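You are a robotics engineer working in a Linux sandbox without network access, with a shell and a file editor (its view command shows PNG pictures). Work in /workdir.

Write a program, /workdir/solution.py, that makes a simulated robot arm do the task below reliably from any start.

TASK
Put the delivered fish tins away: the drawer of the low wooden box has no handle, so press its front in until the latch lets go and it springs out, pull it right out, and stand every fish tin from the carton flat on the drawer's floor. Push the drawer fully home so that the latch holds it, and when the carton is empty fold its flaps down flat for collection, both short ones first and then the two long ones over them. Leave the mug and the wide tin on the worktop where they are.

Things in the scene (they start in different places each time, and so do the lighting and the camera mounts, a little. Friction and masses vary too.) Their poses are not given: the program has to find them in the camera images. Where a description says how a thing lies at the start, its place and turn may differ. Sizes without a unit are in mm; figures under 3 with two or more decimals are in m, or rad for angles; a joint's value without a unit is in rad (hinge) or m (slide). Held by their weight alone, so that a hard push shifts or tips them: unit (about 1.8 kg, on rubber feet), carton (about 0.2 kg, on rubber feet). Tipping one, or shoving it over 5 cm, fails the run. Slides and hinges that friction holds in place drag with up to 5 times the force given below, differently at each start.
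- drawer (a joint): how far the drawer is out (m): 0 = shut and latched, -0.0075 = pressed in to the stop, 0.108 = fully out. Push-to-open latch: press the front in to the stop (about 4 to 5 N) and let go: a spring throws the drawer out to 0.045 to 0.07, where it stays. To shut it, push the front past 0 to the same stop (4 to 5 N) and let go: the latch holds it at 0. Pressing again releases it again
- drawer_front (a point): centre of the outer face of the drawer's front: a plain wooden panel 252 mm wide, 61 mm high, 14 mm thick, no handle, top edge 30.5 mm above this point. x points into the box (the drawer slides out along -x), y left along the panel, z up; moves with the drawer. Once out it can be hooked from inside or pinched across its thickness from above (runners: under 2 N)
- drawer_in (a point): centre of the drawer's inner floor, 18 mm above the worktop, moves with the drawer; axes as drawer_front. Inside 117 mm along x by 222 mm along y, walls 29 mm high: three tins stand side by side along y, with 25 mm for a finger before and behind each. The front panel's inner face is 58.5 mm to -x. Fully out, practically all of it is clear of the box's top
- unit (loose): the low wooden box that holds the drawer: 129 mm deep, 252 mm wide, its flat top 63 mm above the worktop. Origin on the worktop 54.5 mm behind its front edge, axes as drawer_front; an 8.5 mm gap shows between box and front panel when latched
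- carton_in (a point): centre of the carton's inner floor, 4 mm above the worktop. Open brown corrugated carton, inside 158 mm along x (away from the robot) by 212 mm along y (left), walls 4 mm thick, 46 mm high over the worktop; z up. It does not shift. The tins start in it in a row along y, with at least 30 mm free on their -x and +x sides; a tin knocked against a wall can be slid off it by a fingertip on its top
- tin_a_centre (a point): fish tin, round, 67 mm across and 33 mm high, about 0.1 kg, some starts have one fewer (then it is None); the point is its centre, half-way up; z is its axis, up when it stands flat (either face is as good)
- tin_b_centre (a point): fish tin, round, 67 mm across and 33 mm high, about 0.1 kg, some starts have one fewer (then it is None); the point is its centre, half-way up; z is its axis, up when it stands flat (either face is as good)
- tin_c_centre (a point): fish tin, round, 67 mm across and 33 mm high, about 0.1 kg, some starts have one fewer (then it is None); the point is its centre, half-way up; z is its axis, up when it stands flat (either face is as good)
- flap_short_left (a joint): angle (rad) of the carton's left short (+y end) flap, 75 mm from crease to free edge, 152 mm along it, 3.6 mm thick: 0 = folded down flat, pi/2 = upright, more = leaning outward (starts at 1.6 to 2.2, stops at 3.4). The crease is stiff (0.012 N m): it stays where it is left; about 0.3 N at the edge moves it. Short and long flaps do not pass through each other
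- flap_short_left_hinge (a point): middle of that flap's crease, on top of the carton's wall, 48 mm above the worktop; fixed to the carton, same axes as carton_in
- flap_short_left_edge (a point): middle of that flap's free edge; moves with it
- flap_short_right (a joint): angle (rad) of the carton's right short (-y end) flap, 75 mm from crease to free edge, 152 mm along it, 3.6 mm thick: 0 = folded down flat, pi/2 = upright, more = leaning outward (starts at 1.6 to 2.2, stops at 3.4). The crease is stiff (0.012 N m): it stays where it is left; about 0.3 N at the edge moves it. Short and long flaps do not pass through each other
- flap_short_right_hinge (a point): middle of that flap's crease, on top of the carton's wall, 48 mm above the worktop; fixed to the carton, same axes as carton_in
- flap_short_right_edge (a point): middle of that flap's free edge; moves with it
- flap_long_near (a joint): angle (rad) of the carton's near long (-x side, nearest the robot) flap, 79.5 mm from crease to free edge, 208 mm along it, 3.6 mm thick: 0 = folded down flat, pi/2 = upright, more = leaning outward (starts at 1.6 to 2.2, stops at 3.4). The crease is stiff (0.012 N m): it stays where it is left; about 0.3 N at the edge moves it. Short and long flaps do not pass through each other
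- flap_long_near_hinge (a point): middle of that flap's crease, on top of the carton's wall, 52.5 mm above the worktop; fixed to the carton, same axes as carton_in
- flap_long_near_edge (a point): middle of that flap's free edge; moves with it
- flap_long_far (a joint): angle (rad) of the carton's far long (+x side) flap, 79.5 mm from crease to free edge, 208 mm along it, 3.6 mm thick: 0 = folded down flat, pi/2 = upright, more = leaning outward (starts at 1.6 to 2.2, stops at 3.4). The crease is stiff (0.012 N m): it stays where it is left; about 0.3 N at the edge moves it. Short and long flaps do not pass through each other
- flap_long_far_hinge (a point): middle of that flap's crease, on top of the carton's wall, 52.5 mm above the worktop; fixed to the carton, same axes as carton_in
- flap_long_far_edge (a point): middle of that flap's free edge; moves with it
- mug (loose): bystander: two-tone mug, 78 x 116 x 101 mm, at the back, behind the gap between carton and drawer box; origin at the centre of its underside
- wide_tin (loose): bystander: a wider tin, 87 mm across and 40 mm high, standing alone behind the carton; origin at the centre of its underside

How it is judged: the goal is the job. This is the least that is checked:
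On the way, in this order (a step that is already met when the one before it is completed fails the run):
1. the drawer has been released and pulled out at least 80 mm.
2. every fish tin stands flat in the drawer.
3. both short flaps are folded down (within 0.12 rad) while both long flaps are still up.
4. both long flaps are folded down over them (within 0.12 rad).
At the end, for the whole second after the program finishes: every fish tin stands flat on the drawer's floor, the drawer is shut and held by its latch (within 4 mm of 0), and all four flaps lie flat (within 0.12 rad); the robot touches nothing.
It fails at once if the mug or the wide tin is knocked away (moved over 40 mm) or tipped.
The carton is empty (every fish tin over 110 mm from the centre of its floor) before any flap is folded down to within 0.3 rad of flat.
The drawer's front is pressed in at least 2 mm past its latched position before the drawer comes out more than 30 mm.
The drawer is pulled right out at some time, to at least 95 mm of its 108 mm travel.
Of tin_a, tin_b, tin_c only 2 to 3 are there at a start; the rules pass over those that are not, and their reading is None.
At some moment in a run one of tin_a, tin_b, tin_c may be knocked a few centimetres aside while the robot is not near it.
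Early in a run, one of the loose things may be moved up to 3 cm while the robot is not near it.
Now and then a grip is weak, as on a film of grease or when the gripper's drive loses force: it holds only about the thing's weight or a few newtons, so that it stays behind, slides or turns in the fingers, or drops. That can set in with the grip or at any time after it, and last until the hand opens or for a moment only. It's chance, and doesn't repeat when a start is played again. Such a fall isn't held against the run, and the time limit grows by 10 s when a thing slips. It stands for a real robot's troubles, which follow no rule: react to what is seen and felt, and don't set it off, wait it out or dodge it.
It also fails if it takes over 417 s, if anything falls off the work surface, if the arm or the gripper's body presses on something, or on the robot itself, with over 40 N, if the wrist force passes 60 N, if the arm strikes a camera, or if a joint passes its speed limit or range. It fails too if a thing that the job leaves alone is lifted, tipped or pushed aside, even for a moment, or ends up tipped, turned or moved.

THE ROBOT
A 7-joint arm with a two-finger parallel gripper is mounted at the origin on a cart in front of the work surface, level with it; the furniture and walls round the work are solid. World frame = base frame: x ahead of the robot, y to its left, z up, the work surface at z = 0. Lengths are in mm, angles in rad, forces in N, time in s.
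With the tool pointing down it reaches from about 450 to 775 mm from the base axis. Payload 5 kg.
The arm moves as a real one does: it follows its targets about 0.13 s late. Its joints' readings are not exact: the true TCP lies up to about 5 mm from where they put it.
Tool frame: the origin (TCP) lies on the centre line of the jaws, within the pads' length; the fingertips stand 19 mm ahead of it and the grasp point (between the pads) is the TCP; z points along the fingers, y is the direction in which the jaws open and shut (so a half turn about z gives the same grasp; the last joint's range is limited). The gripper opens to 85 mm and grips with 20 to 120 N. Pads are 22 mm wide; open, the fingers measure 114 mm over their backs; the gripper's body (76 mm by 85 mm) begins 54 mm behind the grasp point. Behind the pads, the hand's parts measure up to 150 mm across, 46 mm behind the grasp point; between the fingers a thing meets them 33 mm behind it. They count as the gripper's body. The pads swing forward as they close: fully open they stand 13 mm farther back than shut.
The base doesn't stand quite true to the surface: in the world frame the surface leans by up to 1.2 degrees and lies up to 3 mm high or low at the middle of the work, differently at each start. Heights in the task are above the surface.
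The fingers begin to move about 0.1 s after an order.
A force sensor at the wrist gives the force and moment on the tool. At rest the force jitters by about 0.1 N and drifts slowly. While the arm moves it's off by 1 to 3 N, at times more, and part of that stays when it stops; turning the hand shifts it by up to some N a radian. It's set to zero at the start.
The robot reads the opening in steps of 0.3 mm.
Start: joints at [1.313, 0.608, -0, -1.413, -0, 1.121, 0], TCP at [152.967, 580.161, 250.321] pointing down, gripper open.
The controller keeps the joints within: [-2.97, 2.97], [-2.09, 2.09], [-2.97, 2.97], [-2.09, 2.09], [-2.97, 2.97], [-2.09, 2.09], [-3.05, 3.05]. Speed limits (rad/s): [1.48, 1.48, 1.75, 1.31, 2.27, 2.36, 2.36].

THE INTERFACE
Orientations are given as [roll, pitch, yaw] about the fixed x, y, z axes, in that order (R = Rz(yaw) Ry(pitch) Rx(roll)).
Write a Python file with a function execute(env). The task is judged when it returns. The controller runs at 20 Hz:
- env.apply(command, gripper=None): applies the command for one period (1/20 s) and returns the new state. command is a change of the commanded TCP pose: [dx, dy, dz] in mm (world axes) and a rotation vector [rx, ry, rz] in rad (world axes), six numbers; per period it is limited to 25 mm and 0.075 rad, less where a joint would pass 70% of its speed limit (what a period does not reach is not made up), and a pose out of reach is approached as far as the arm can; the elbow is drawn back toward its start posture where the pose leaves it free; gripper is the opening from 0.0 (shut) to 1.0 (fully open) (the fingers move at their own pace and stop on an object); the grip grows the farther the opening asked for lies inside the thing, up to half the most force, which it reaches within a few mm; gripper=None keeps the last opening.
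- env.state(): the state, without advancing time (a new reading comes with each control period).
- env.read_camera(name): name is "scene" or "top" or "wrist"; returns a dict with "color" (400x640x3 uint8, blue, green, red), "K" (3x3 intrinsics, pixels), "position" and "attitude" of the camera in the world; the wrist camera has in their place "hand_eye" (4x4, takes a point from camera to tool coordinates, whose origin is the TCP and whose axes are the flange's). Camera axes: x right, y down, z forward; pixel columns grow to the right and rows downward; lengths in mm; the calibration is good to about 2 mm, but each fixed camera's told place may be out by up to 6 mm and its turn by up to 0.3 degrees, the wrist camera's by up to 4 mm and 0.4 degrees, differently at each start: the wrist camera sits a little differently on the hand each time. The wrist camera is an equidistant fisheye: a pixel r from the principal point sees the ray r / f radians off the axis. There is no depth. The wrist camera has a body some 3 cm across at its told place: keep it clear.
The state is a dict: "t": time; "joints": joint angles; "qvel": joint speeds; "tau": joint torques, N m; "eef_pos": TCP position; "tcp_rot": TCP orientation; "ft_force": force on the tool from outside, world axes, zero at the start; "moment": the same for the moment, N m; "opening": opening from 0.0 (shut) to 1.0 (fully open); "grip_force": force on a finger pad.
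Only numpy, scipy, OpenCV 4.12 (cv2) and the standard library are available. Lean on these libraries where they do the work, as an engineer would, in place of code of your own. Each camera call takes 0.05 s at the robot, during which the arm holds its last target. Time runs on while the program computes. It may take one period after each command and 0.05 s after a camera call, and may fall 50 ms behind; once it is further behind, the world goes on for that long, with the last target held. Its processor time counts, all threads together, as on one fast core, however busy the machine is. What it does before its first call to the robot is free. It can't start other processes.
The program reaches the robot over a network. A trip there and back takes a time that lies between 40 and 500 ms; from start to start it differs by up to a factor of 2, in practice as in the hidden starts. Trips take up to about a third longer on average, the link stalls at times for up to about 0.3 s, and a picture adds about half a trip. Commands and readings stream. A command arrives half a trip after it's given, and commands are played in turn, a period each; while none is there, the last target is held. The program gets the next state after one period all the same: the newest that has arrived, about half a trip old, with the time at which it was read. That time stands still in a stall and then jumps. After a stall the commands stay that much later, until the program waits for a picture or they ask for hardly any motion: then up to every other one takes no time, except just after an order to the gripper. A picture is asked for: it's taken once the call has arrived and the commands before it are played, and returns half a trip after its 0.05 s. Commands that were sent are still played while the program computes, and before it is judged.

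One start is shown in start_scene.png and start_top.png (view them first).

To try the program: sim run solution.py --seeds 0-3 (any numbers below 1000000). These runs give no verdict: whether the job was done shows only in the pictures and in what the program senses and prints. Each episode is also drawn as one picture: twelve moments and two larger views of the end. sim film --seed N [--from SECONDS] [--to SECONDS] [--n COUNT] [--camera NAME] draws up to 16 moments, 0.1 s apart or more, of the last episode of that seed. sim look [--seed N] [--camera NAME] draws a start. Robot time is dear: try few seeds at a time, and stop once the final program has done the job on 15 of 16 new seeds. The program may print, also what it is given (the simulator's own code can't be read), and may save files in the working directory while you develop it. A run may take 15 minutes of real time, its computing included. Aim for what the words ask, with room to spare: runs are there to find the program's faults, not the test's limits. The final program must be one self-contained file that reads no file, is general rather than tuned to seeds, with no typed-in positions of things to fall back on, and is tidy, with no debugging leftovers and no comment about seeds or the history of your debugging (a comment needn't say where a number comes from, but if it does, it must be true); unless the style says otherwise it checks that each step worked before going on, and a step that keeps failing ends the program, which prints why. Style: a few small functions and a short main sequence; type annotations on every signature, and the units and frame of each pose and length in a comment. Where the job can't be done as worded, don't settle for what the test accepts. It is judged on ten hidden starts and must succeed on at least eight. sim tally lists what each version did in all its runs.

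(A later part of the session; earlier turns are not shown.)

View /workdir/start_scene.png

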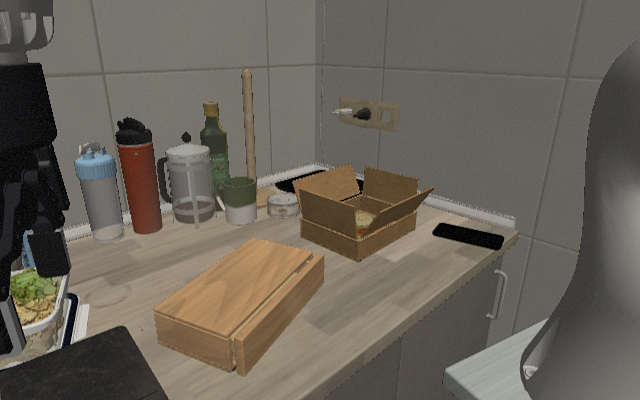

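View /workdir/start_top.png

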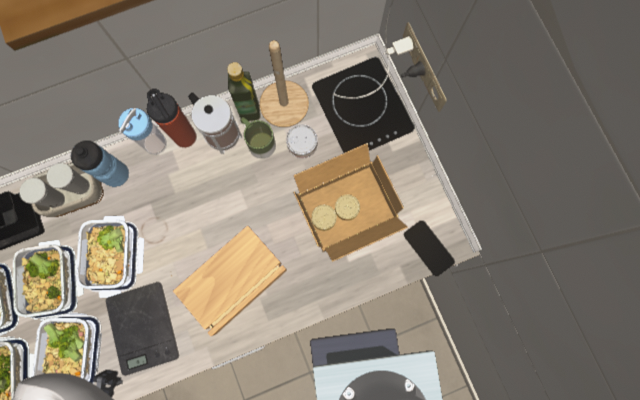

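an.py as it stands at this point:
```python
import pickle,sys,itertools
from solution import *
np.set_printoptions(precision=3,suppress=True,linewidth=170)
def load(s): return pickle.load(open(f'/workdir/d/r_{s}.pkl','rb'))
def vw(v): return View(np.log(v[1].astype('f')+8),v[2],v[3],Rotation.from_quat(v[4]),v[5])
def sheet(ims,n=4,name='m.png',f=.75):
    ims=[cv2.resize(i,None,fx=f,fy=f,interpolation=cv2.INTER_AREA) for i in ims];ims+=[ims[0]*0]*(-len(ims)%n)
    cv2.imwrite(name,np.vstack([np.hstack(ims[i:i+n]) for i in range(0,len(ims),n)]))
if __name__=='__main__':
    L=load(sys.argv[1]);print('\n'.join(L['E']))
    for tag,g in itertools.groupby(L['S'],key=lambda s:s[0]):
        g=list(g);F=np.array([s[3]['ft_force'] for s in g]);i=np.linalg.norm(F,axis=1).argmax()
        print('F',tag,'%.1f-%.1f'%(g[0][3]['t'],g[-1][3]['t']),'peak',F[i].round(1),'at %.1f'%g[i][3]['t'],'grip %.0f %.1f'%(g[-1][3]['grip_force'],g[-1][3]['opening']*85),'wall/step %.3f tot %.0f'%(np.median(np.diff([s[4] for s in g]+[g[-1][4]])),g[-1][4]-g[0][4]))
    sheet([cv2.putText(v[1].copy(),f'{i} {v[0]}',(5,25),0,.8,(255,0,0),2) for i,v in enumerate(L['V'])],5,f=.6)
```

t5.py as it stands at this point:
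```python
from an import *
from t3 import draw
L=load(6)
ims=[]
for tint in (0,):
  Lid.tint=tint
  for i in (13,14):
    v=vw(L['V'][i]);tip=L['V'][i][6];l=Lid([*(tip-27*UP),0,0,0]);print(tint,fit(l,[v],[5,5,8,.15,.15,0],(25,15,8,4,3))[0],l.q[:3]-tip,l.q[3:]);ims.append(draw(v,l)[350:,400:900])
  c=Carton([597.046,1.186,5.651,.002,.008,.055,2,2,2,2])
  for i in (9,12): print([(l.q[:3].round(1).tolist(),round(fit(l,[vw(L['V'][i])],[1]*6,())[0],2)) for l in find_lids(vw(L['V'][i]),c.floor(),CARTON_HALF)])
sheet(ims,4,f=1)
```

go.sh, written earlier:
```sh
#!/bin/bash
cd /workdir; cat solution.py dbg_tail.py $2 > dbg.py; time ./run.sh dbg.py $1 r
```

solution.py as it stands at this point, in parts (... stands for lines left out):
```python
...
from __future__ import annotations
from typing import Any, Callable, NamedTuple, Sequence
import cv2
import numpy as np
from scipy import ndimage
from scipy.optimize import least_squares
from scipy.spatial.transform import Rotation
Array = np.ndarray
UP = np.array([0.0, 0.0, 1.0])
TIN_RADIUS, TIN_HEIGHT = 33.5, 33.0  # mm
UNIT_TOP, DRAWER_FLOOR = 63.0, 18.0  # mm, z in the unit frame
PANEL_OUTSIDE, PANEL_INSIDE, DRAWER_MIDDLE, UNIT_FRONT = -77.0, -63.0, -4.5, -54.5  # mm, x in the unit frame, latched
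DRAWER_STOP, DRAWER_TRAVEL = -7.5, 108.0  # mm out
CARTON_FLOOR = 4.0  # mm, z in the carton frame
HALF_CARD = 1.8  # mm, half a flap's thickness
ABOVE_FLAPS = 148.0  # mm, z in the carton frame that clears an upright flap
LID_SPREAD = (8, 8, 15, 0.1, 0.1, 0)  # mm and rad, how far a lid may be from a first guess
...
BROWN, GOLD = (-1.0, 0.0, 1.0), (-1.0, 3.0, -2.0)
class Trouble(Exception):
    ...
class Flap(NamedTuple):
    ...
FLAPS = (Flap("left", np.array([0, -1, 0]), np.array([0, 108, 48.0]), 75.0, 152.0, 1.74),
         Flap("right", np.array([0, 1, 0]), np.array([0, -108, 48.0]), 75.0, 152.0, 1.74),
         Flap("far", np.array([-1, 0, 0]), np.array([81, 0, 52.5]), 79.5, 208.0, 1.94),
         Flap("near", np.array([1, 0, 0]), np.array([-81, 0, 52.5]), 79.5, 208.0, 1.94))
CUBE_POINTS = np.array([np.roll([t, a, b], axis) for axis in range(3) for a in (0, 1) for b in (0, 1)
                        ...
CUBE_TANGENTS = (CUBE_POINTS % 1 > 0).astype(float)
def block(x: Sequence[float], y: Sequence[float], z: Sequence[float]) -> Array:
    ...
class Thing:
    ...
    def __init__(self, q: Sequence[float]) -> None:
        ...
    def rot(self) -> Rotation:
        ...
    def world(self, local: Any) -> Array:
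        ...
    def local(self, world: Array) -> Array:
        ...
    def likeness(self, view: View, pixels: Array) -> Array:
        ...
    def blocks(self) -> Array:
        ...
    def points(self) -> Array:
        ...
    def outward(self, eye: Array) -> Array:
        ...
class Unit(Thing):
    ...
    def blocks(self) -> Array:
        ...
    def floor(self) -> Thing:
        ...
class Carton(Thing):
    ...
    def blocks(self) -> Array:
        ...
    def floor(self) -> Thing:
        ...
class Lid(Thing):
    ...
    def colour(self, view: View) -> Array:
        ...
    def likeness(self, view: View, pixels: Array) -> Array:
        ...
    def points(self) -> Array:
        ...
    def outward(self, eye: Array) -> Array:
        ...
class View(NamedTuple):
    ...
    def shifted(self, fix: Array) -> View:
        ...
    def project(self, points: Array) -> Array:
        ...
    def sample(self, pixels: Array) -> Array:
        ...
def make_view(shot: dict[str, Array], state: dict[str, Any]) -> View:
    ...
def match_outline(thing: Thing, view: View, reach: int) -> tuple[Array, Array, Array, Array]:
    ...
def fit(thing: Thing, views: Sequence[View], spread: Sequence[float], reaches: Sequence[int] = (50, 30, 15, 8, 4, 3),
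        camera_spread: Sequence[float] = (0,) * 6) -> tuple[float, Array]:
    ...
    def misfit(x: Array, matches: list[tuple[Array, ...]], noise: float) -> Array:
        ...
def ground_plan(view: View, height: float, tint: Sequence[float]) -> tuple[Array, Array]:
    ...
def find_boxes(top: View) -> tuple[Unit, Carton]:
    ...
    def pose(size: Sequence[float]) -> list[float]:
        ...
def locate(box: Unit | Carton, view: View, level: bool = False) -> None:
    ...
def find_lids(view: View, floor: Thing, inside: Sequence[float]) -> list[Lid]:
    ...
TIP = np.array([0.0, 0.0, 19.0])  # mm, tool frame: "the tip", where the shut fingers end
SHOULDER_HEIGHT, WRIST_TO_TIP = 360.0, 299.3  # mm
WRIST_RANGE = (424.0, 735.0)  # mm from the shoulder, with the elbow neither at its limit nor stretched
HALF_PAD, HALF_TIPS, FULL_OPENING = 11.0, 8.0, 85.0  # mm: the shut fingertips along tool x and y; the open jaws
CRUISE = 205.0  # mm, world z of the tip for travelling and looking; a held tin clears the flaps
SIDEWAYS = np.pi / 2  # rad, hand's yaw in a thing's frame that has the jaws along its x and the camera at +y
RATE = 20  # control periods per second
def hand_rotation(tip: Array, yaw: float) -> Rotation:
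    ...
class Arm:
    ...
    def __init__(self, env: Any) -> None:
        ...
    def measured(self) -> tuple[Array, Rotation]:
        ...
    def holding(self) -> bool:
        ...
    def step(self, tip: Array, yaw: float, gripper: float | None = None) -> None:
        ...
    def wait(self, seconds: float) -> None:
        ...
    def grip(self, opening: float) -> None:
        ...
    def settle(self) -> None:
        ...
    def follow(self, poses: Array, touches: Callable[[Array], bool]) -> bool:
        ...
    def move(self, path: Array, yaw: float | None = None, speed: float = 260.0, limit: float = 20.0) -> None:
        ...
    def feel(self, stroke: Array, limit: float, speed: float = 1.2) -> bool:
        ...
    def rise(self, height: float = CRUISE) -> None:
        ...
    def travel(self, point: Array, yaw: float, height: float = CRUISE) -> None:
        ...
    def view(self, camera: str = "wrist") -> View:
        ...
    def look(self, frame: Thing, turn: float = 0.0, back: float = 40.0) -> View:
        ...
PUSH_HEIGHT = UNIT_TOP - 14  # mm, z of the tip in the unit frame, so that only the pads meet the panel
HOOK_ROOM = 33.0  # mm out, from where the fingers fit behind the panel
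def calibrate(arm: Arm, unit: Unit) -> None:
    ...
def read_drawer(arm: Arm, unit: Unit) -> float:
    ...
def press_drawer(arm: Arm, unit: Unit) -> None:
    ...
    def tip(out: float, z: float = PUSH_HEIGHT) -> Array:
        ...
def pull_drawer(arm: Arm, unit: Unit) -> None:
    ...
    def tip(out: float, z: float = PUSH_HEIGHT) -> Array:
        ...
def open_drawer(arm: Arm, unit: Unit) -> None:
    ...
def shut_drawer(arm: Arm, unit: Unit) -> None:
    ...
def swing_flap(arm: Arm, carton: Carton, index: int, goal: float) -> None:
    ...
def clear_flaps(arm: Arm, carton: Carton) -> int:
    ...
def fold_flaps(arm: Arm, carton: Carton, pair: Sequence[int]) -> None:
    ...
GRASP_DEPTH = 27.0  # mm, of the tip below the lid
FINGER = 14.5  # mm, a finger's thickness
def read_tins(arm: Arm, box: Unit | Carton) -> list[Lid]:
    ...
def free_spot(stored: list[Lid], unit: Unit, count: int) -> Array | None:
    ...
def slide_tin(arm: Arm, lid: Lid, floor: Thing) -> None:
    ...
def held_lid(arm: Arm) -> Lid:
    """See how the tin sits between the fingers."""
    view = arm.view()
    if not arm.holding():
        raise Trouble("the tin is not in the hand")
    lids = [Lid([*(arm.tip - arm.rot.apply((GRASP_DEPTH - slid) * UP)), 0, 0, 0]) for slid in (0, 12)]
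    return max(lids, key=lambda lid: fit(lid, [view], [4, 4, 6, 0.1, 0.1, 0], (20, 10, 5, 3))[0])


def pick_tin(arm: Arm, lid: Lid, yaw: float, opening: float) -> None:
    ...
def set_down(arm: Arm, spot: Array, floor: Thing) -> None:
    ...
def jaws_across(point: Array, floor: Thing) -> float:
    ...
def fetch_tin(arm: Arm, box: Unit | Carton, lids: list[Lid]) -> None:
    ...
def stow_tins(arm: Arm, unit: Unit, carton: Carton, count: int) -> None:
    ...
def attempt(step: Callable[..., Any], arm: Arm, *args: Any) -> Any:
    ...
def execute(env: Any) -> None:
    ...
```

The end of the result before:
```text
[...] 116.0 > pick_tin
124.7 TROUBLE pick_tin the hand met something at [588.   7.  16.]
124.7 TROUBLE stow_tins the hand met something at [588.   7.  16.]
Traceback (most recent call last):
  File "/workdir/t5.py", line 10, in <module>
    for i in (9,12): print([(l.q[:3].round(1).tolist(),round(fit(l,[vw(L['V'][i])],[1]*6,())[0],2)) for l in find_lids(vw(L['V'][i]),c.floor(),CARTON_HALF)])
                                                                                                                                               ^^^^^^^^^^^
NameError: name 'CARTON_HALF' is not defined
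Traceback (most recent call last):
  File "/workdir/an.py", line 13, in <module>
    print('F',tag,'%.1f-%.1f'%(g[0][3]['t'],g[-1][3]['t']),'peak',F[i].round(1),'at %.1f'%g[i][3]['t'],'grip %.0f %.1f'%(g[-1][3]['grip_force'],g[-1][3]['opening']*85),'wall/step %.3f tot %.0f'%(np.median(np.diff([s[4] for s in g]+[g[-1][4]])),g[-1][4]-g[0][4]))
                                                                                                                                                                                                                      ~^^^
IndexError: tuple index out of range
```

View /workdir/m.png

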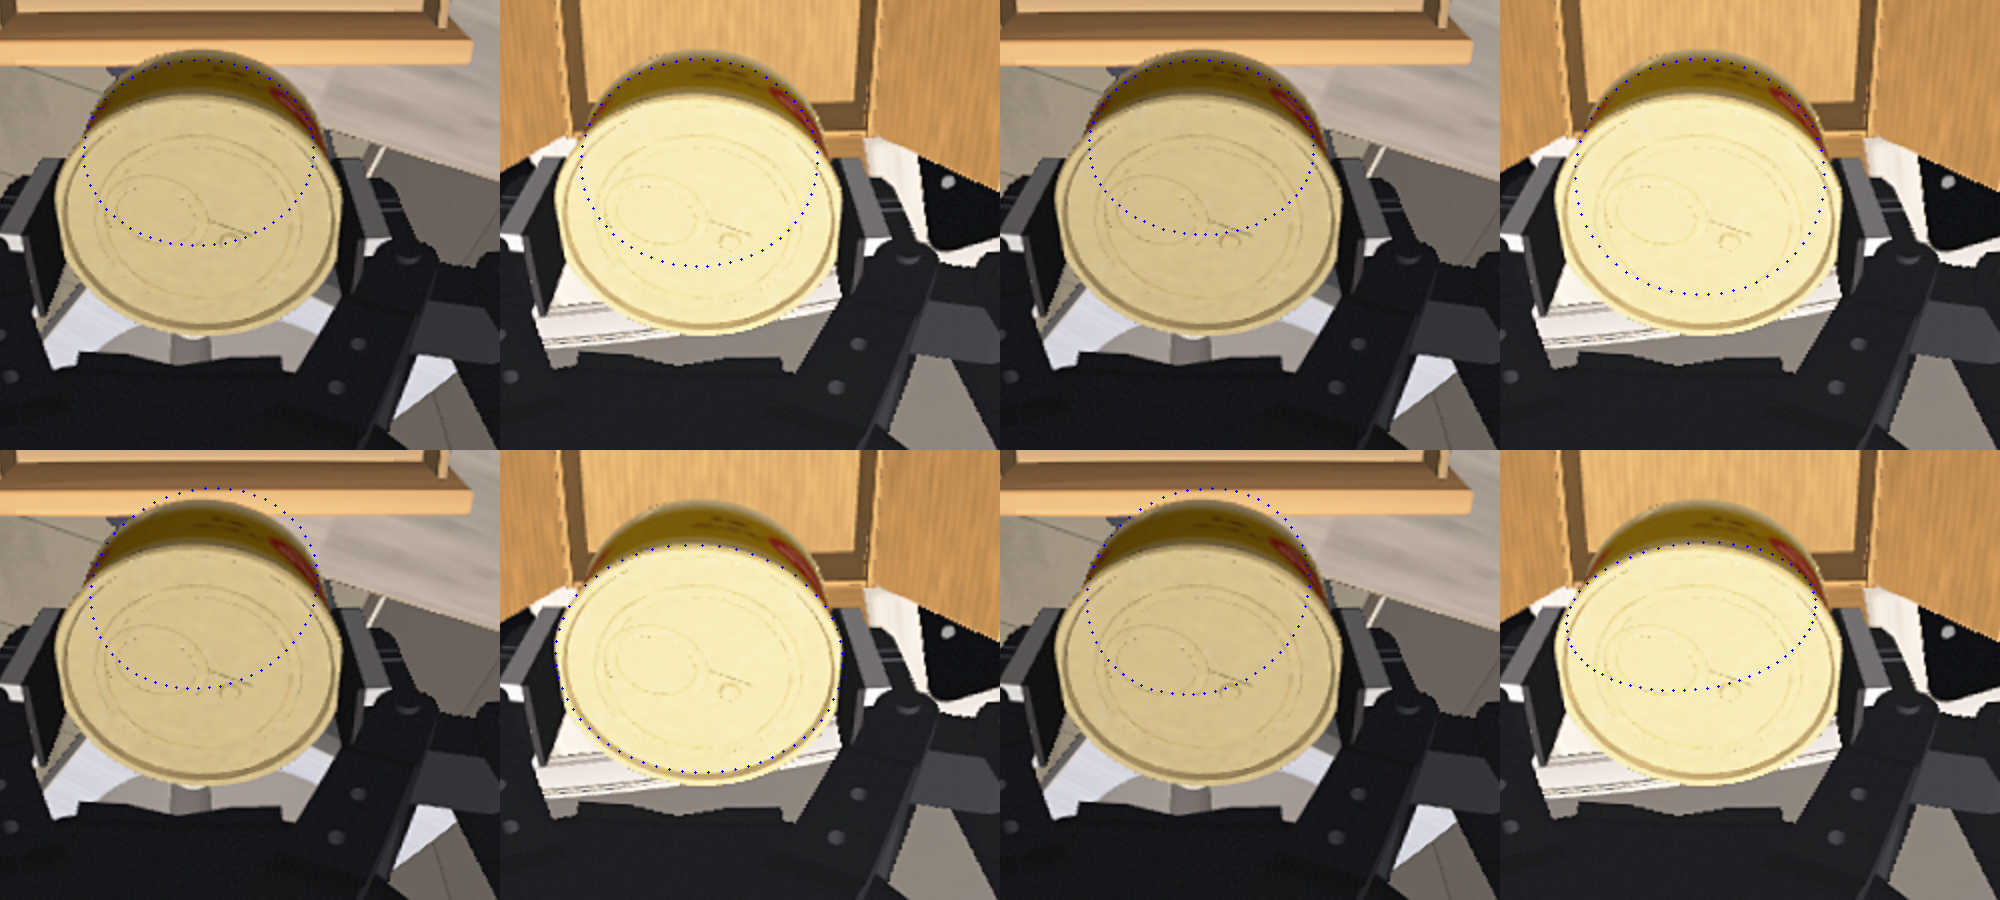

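```bash
cd /workdir; cat > t5.py <<'E'
from an import *
L=load(6)
for i in (13,14):
  for z in (15,27,39):
    v=vw(L['V'][i]);tip=L['V'][i][6];l=Lid([*(tip+z*UP),0,0,0]);print(fit(l,[v],[4,4,6,.1,.1,0],(20,10,5,3))[0],l.q[:3]-tip,l.q[3:])
c=Carton([597.046,1.186,5.651,.002,.008,.055,2,2,2,2])
for i in (0,9,12,14): print([(l.q[:3].round(1).tolist(),l.flat,round(fit(l,[vw(L['V'][i])],[1]*6,())[0],2)) for l in find_lids(vw(L['V'][i]),c.floor(),c.inside)])
E
python3 t5.py
```

```text
0.9833333333333333 [ 0.867  0.622 24.068] [-0.061  0.089  0.   ]
0.9666666666666667 [ 0.917  0.647 24.129] [-0.063  0.087  0.   ]
0.9666666666666667 [ 0.939  0.647 24.162] [-0.06   0.087  0.   ]
0.85 [-0.296 -1.389 21.71 ] [0.086 0.001 0.   ]
0.8333333333333334 [-0.19  -1.116 22.234] [ 0.09  -0.009  0.   ]
0.5833333333333334 [ 1.404 -0.982 28.217] [-0.097 -0.228  0.   ]
[([579.5, 66.1, 42.9], True, 0.95), ([582.2, -1.9, 42.8], True, 1.0), ([601.9, -71.7, 42.5], True, 1.0)]
[([584.2, 73.4, 42.9], True, 1.0), ([588.2, 6.9, 42.7], True, 0.93), ([605.7, -68.7, 42.5], True, 1.0)]
[([584.0, 73.3, 42.9], True, 0.95), ([587.8, 7.0, 42.7], True, 0.96), ([605.4, -68.6, 42.5], True, 1.0)]
[([583.8, 73.6, 42.9], True, 0.98), ([587.7, 7.1, 42.7], True, 0.95)]
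```

```bash
cd /workdir; sed -i 's/slid) \* UP)), 0, 0, 0\])/slid) * UP)), 0, 0, arm.yaw])/; s/\[4, 4, 6, 0.1, 0.1, 0\]/[4, 4, 6, 0, 0.05, 0]/' solution.py; cp d/r_6.pkl d/r_6a.pkl; ./go.sh 6; python3 an.py 6
```

View /workdir/m.png

```text
seed 6: ran (172.38 s, 1.67 s of it while the program computed)
  peaks (forces smoothed over 0.04 s; joint_speed as a share of its limit): {'wrist_N': 22.14, 'joint_speed': 0.59}
  printed:
    stow_tins: the hand met something at [606. -69.  14.]
    Done: 3 tins put away, drawer latched, carton folded.
    KEY 87049570 wall 623
seed 6 drawn, picture: /workdir/pics/film_23_6.png
1 run
0.8   fit Unit v0 1 1.00 [437.76  301.793   0.      0.      0.      0.617   0.   ] 
0.8   fit Unit v0 1 1.00 [437.885 301.891   0.      0.      0.      0.615   0.   ] 
0.8   fit Carton v0 1 0.44 [598.217  -1.008   0.      0.      0.      0.044   1.9     1.9     1.9     1.9  ] 
0.8   fit Carton v0 1 0.99 [597.075  -2.758   0.      0.      0.      0.055   1.736   1.785   1.962   2.049] 
0.8 > calibrate
8.9   fit Unit v3 3 0.98 [437.904 305.98    7.628   0.009   0.001   0.619   0.   ] [-1.876 -0.016  0.08   0.005  0.003  0.001]
16.3   feel True 5.78 [422.066 293.927  70.869]
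16.3 > read_drawer
18.9   fit Unit v4 1 1.00 [438.337 306.475   7.843   0.009   0.001   0.62    0.755] 
18.9   fit Unit v4 1 0.98 [438.366 306.48    7.843   0.009   0.001   0.619   0.801] 
18.9   fit Unit v4 1 0.42 [438.272 306.413   7.843   0.009   0.001   0.62   86.478] 
18.9   fit Unit v4 1 0.32 [419.579 293.061   7.843   0.009   0.001   0.62  106.887] 
18.9 > press_drawer
26.0   feel True 2.48 [373.136 259.347  56.884]
27.3 > read_drawer
29.7   fit Unit v5 1 1.00 [441.706 308.77    7.843   0.009   0.001   0.62  -18.507] 
29.7   fit Unit v5 1 1.00 [438.433 306.471   7.843   0.009   0.001   0.62   47.056] 
29.7   fit Unit v5 1 1.00 [438.463 306.506   7.843   0.009   0.001   0.619  47.117] 
29.7   fit Unit v5 1 0.45 [438.497 306.494   7.843   0.009   0.001   0.62  118.769] 
29.7 > pull_drawer
36.7   feel True 3.26 [307.459 212.516  57.08 ]
37.1 > read_drawer
39.5   fit Unit v6 1 1.00 [441.571 308.693   7.843   0.009   0.001   0.62  -18.635] 
39.5   fit Unit v6 1 0.66 [438.435 306.446   7.843   0.009   0.001   0.619  76.201] 
39.5   fit Unit v6 1 0.95 [438.435 306.434   7.843   0.009   0.001   0.62  108.738] 
39.5   fit Unit v6 1 0.96 [438.499 306.476   7.843   0.009   0.001   0.619 108.751] 
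42.3   fit Carton v7 1 0.87 [597.308   1.35    4.312   0.002   0.007   0.055   1.748   1.804   1.979   2.079] 
42.3   fit Lid v7 1 0.95 [583.924  73.93   41.513   0.      0.019   0.055] 
42.3   fit Lid v7 1 0.95 [583.91   73.916  41.51    0.002   0.007   0.055] 
42.3   fit Lid v7 1 0.95 [587.908   7.223  40.806   0.01    0.026   0.055] 
42.3   fit Lid v7 1 0.95 [587.955   7.229  41.388   0.002   0.007   0.055] 
42.3   fit Lid v7 1 1.00 [605.549 -68.759  40.783   0.011   0.008   0.055] 
42.3   fit Lid v7 1 1.00 [605.609 -68.68   41.156   0.002   0.007   0.055] 
42.3 > stow_tins
43.5   fit Carton v8 1 0.89 [597.376   1.338   4.312   0.002   0.007   0.055   1.748   1.804   1.975   2.081] 
43.5   fit Lid v8 1 0.95 [583.903  73.96   41.345   0.005   0.009   0.055] 
43.5   fit Lid v8 1 0.95 [583.928  73.928  41.511   0.002   0.007   0.055] 
43.5   fit Lid v8 1 0.95 [587.92    7.134  40.608   0.019   0.031   0.055] 
43.5   fit Lid v8 1 0.95 [587.922   7.15   41.389   0.002   0.007   0.055] 
43.5   fit Lid v8 1 1.00 [605.649 -68.689  41.484   0.019  -0.001   0.055] 
43.5   fit Lid v8 1 1.00 [605.656 -68.646  41.156   0.002   0.007   0.055] 
43.5 > pick_tin
48.7 TROUBLE pick_tin the hand met something at [606. -69.  14.]
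52.9   fit Unit v9 1 1.00 [439.196 307.01    7.843   0.009   0.001   0.62  108.806] 
53.9   fit Unit v10 1 1.00 [439.191 306.842   7.843   0.009   0.001   0.62  108.589] 
53.9 > set_down
56.2 > held_lid
57.2   fit Lid v11 1 0.97 [304.475 300.985 117.997   0.      0.037  -0.951] 
57.2   fit Lid v11 1 0.98 [304.409 301.089 117.764   0.      0.04   -0.951] 
63.3   feel True 3.54 [305.092 300.125  33.869]
67.6   fit Unit v12 1 1.00 [439.118 306.98    7.843   0.009   0.001   0.621 108.718] 
67.6   fit Lid v12 1 1.00 [306.054 300.025  59.177   0.029   0.011   0.621] 
67.6   fit Lid v12 1 1.00 [306.136 299.956  59.658   0.009   0.001   0.621] 
70.5   fit Carton v13 1 0.91 [597.34    1.221   4.312   0.002   0.007   0.055   1.75    1.803   1.977   2.071] 
70.5   fit Lid v13 1 0.95 [583.981  73.863  41.951  -0.005   0.013   0.055] 
70.5   fit Lid v13 1 0.95 [583.917  73.939  41.51    0.002   0.007   0.055] 
70.5   fit Lid v13 1 0.95 [587.92    7.125  40.751   0.01    0.032   0.055] 
70.5   fit Lid v13 1 0.95 [587.909   7.133  41.388   0.002   0.007   0.055] 
70.5 > pick_tin
75.7 > held_lid
76.7   fit Lid v14 1 0.83 [587.732   8.467  50.474   0.      0.007  -1.516] 
76.7   fit Lid v14 1 0.85 [587.883   8.331  48.162   0.     -0.073  -1.516] 
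80.6   fit Unit v15 1 1.00 [439.39  306.668   7.843   0.009   0.001   0.62  108.585] 
80.6   fit Lid v15 1 1.00 [306.294 299.796  59.502   0.031   0.006   0.62 ] 
80.6   fit Lid v15 1 1.00 [306.283 299.796  59.658   0.009   0.001   0.62 ] 
80.6 > set_down
82.8 > held_lid
83.8   fit Lid v16 1 1.00 [390.344 180.698 116.359   0.      0.05    2.191] 
83.8   fit Lid v16 1 1.00 [390.351 180.635 116.275   0.      0.051   2.191] 
90.2   feel True 4.01 [389.57  181.972  32.423]
94.6   fit Unit v17 1 1.00 [439.046 306.704   7.843   0.009   0.001   0.619 108.389] 
94.6   fit Lid v17 1 1.00 [306.172 300.043  59.655   0.025   0.003   0.619] 
94.6   fit Lid v17 1 1.00 [306.133 300.06   59.657   0.009   0.001   0.619] 
94.6   fit Lid v17 1 1.00 [390.633 181.434  57.309  -0.011   0.001   0.619] 
94.6   fit Lid v17 1 1.00 [390.634 181.607  58.332   0.009   0.001   0.619] 
97.4   fit Carton v18 1 0.91 [597.344   1.287   4.312   0.002   0.007   0.055   1.75    1.802   1.976   2.071] 
97.4   fit Lid v18 1 1.00 [583.186  67.159  41.339   0.005   0.016   0.055] 
97.4   fit Lid v18 1 1.00 [583.199  67.118  41.506   0.002   0.007   0.055] 
97.4 > pick_tin
102.7 > held_lid
103.9   fit Lid v19 1 1.00 [583.035  68.014  50.805   0.      0.01   -1.516] 
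103.9   fit Lid v19 1 1.00 [583.043  68.054  50.752   0.      0.011  -1.516] 
107.9   fit Unit v20 1 1.00 [439.387 306.617   7.843   0.009   0.001   0.62  108.418] 
107.9   fit Lid v20 1 1.00 [306.321 299.953  59.146   0.031   0.012   0.62 ] 
107.9   fit Lid v20 1 1.00 [306.373 299.887  59.659   0.009   0.001   0.62 ] 
107.9   fit Lid v20 1 1.00 [390.887 181.283  57.607  -0.017   0.004   0.62 ] 
107.9   fit Lid v20 1 1.00 [390.897 181.385  58.333   0.009   0.001   0.62 ] 
107.9 > set_down
110.1 > held_lid
111.1   fit Lid v21 1 0.82 [348.235 239.915 117.074   0.      0.075   2.19 ] 
111.1   fit Lid v21 1 0.85 [347.832 240.203 114.936   0.     -0.034   2.19 ] 
118.8   feel True 5.58 [348.773 239.554  33.095]
123.1   fit Unit v22 1 1.00 [438.997 306.814   7.843   0.009   0.001   0.62  108.437] 
123.1   fit Lid v22 1 1.00 [306.132 300.174  59.499   0.024   0.      0.62 ] 
123.1   fit Lid v22 1 1.00 [306.153 300.184  59.658   0.009   0.001   0.62 ] 
123.1   fit Lid v22 1 1.00 [349.6   239.72   58.596   0.006  -0.008   0.62 ] 
123.1   fit Lid v22 1 1.00 [349.66  239.718  58.979   0.009   0.001   0.62 ] 
123.1   fit Lid v22 1 1.00 [390.6   181.487  57.223  -0.013  -0.      0.62 ] 
123.1   fit Lid v22 1 1.00 [390.673 181.746  58.332   0.009   0.001   0.62 ] 
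123.1 > read_drawer
125.1   fit Unit v23 1 0.64 [438.466 306.444   7.843   0.009   0.001   0.622   0.002] 
125.1   fit Unit v23 1 0.57 [438.44  306.446   7.843   0.009   0.001   0.619   9.527] 
125.1   fit Unit v23 1 0.94 [438.328 306.423   7.843   0.009   0.001   0.62  108.491] 
125.1   fit Unit v23 1 0.94 [438.354 306.455   7.843   0.009   0.001   0.62  108.526] 
125.1 > press_drawer
134.9   feel True 2.52 [373.158 259.324  56.791]
136.2 > read_drawer
138.7   fit Unit v24 1 0.98 [438.455 306.464   7.843   0.009   0.001   0.621   0.745] 
138.7   fit Unit v24 1 0.98 [438.427 306.473   7.843   0.009   0.001   0.62    0.716] 
138.7   fit Unit v24 1 0.42 [438.501 306.502   7.843   0.009   0.001   0.62   86.265] 
138.7   fit Unit v24 1 0.32 [419.54  293.007   7.843   0.009   0.001   0.619 106.5  ] 
138.7 > fold_flaps
141.4   fit Carton v25 1 0.88 [597.375   1.301   4.312   0.002   0.007   0.055   1.749   1.803   1.976   2.081] 
141.4 > swing_flap
145.8 > swing_flap
155.0 > fold_flaps
156.1   fit Carton v28 1 0.86 [598.017   1.467   4.312   0.002   0.007   0.055   0.      0.      1.965   2.1  ] 
156.1 > swing_flap
160.7 > swing_flap
F  0.0-0.8 peak [ 0.   0.2 -0.1] at 0.0 grip 0 85.1 wall/step 0.148 tot 6
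F calibrate 1.0-16.3 peak [-3.8 -2.6 19.6] at 16.1 grip 2 0.0 wall/step 0.136 tot 48
F read_drawer 16.4-18.9 peak [-0.5  0.2  3.3] at 17.3 grip 0 0.0 wall/step 0.138 tot 8
F press_drawer 19.1-27.3 peak [-8.2 -7.1  9.2] at 25.8 grip 0 0.0 wall/step 0.144 tot 25
F read_drawer 27.3-29.7 peak [ 0.3 -1.4 -2.5] at 27.9 grip 0 0.0 wall/step 0.141 tot 8
F pull_drawer 29.8-37.1 peak [ 6.1  4.5 -3.1] at 36.5 grip 0 0.0 wall/step 0.145 tot 23
F read_drawer 37.2-39.5 peak [ 0.1 -1.1  1.9] at 38.3 grip 0 0.0 wall/step 0.141 tot 8
F  39.6-42.3 peak [-0.5  0.5  3.5] at 40.2 grip 0 85.1 wall/step 0.136 tot 9
F stow_tins 42.5-43.5 peak [-0.  -1.9 -0.1] at 42.9 grip 0 85.1 wall/step 0.139 tot 4
F pick_tin 43.6-48.7 peak [-8.7  0.2 55.4] at 48.2 grip 68 63.9 wall/step 0.141 tot 18
F stow_tins 48.8-53.9 peak [-6.4  0.8 19.9] at 49.0 grip 66 63.9 wall/step 0.149 tot 19
F set_down 54.1-56.2 peak [ 0.3 -2.3 -1.3] at 55.2 grip 66 63.9 wall/step 0.149 tot 6
F held_lid 56.2-57.2 peak [-0.1 -1.3 -1.9] at 56.4 grip 66 63.9 wall/step 0.147 tot 4
F set_down 57.2-64.3 peak [ 0.6 -2.4  3.2] at 63.1 grip 0 73.9 wall/step 0.152 tot 23
F stow_tins 64.4-70.5 peak [ 0.4 -2.   2.4] at 65.4 grip 0 73.9 wall/step 0.141 tot 20
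F pick_tin 70.8-75.7 peak [-9.8 -1.6 32.6] at 75.3 grip 66 63.6 wall/step 0.146 tot 20
F held_lid 75.7-76.7 peak [-0.7 -1.9 -2.4] at 75.8 grip 66 63.6 wall/step 0.185 tot 4
F stow_tins 76.7-80.6 peak [-0.9 -2.9 -4.3] at 77.3 grip 66 63.6 wall/step 0.160 tot 14
F set_down 80.7-82.8 peak [-1.7  0.5 -2. ] at 82.2 grip 66 63.6 wall/step 0.139 tot 6
F held_lid 82.8-83.8 peak [-0.8 -0.3 -2.3] at 83.2 grip 66 63.6 wall/step 0.130 tot 4
F set_down 83.8-91.3 peak [-0.8 -0.5  2.2] at 90.0 grip 0 73.9 wall/step 0.161 tot 27
F stow_tins 91.3-97.4 peak [-0.4  0.6  4.1] at 92.1 grip 0 73.9 wall/step 0.146 tot 21
F pick_tin 97.6-102.7 peak [-6.6 -1.5 27. ] at 102.6 grip 61 64.4 wall/step 0.135 tot 20
F held_lid 102.8-103.9 peak [-5.  -1.5 19.1] at 102.8 grip 66 64.1 wall/step 0.157 tot 5
F stow_tins 104.0-107.9 peak [ 0.1 -0.9 -3.7] at 104.5 grip 66 64.1 wall/step 0.175 tot 16
F set_down 108.0-110.1 peak [-0.   0.7 -2.4] at 109.0 grip 66 64.1 wall/step 0.209 tot 8
F held_lid 110.2-111.1 peak [-1.5  0.3 -2. ] at 110.4 grip 66 64.1 wall/step 0.147 tot 4
F set_down 111.1-119.8 peak [-1.9  0.1 -1.4] at 111.9 grip 0 73.9 wall/step 0.175 tot 34
F stow_tins 119.9-123.1 peak [-0.9 -0.4  2. ] at 121.0 grip 0 73.9 wall/step 0.187 tot 11
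F read_drawer 123.3-125.1 peak [-0.7 -1.7  0.3] at 124.2 grip 0 73.9 wall/step 0.184 tot 7
F press_drawer 125.2-136.2 peak [-7.  -5.8  4. ] at 134.8 grip 0 0.0 wall/step 0.166 tot 43
F read_drawer 136.2-138.7 peak [ 0.3 -1.1  2.3] at 137.3 grip 0 0.0 wall/step 0.143 tot 8
F fold_flaps 138.8-141.4 peak [-0.3 -1.  -3.7] at 139.3 grip 0 85.1 wall/step 0.175 tot 11
F swing_flap 141.5-150.5 peak [-0.7  2.5 -0.2] at 147.1 grip 0 0.0 wall/step 0.194 tot 34
F fold_flaps 150.5-156.1 peak [-0.2 -3.2  0.5] at 151.8 grip 0 85.1 wall/step 0.161 tot 24
F swing_flap 156.2-166.0 peak [-1.4  0.4 -2.1] at 161.4 grip 0 -0.0 wall/step 0.188 tot 37
F fold_flaps 166.1-170.8 peak [-1.7  2.4  0.9] at 167.4 grip 0 85.1 wall/step 0.148 tot 17

real	10m38.542s
user	0m0.085s
sys	0m0.037s
```

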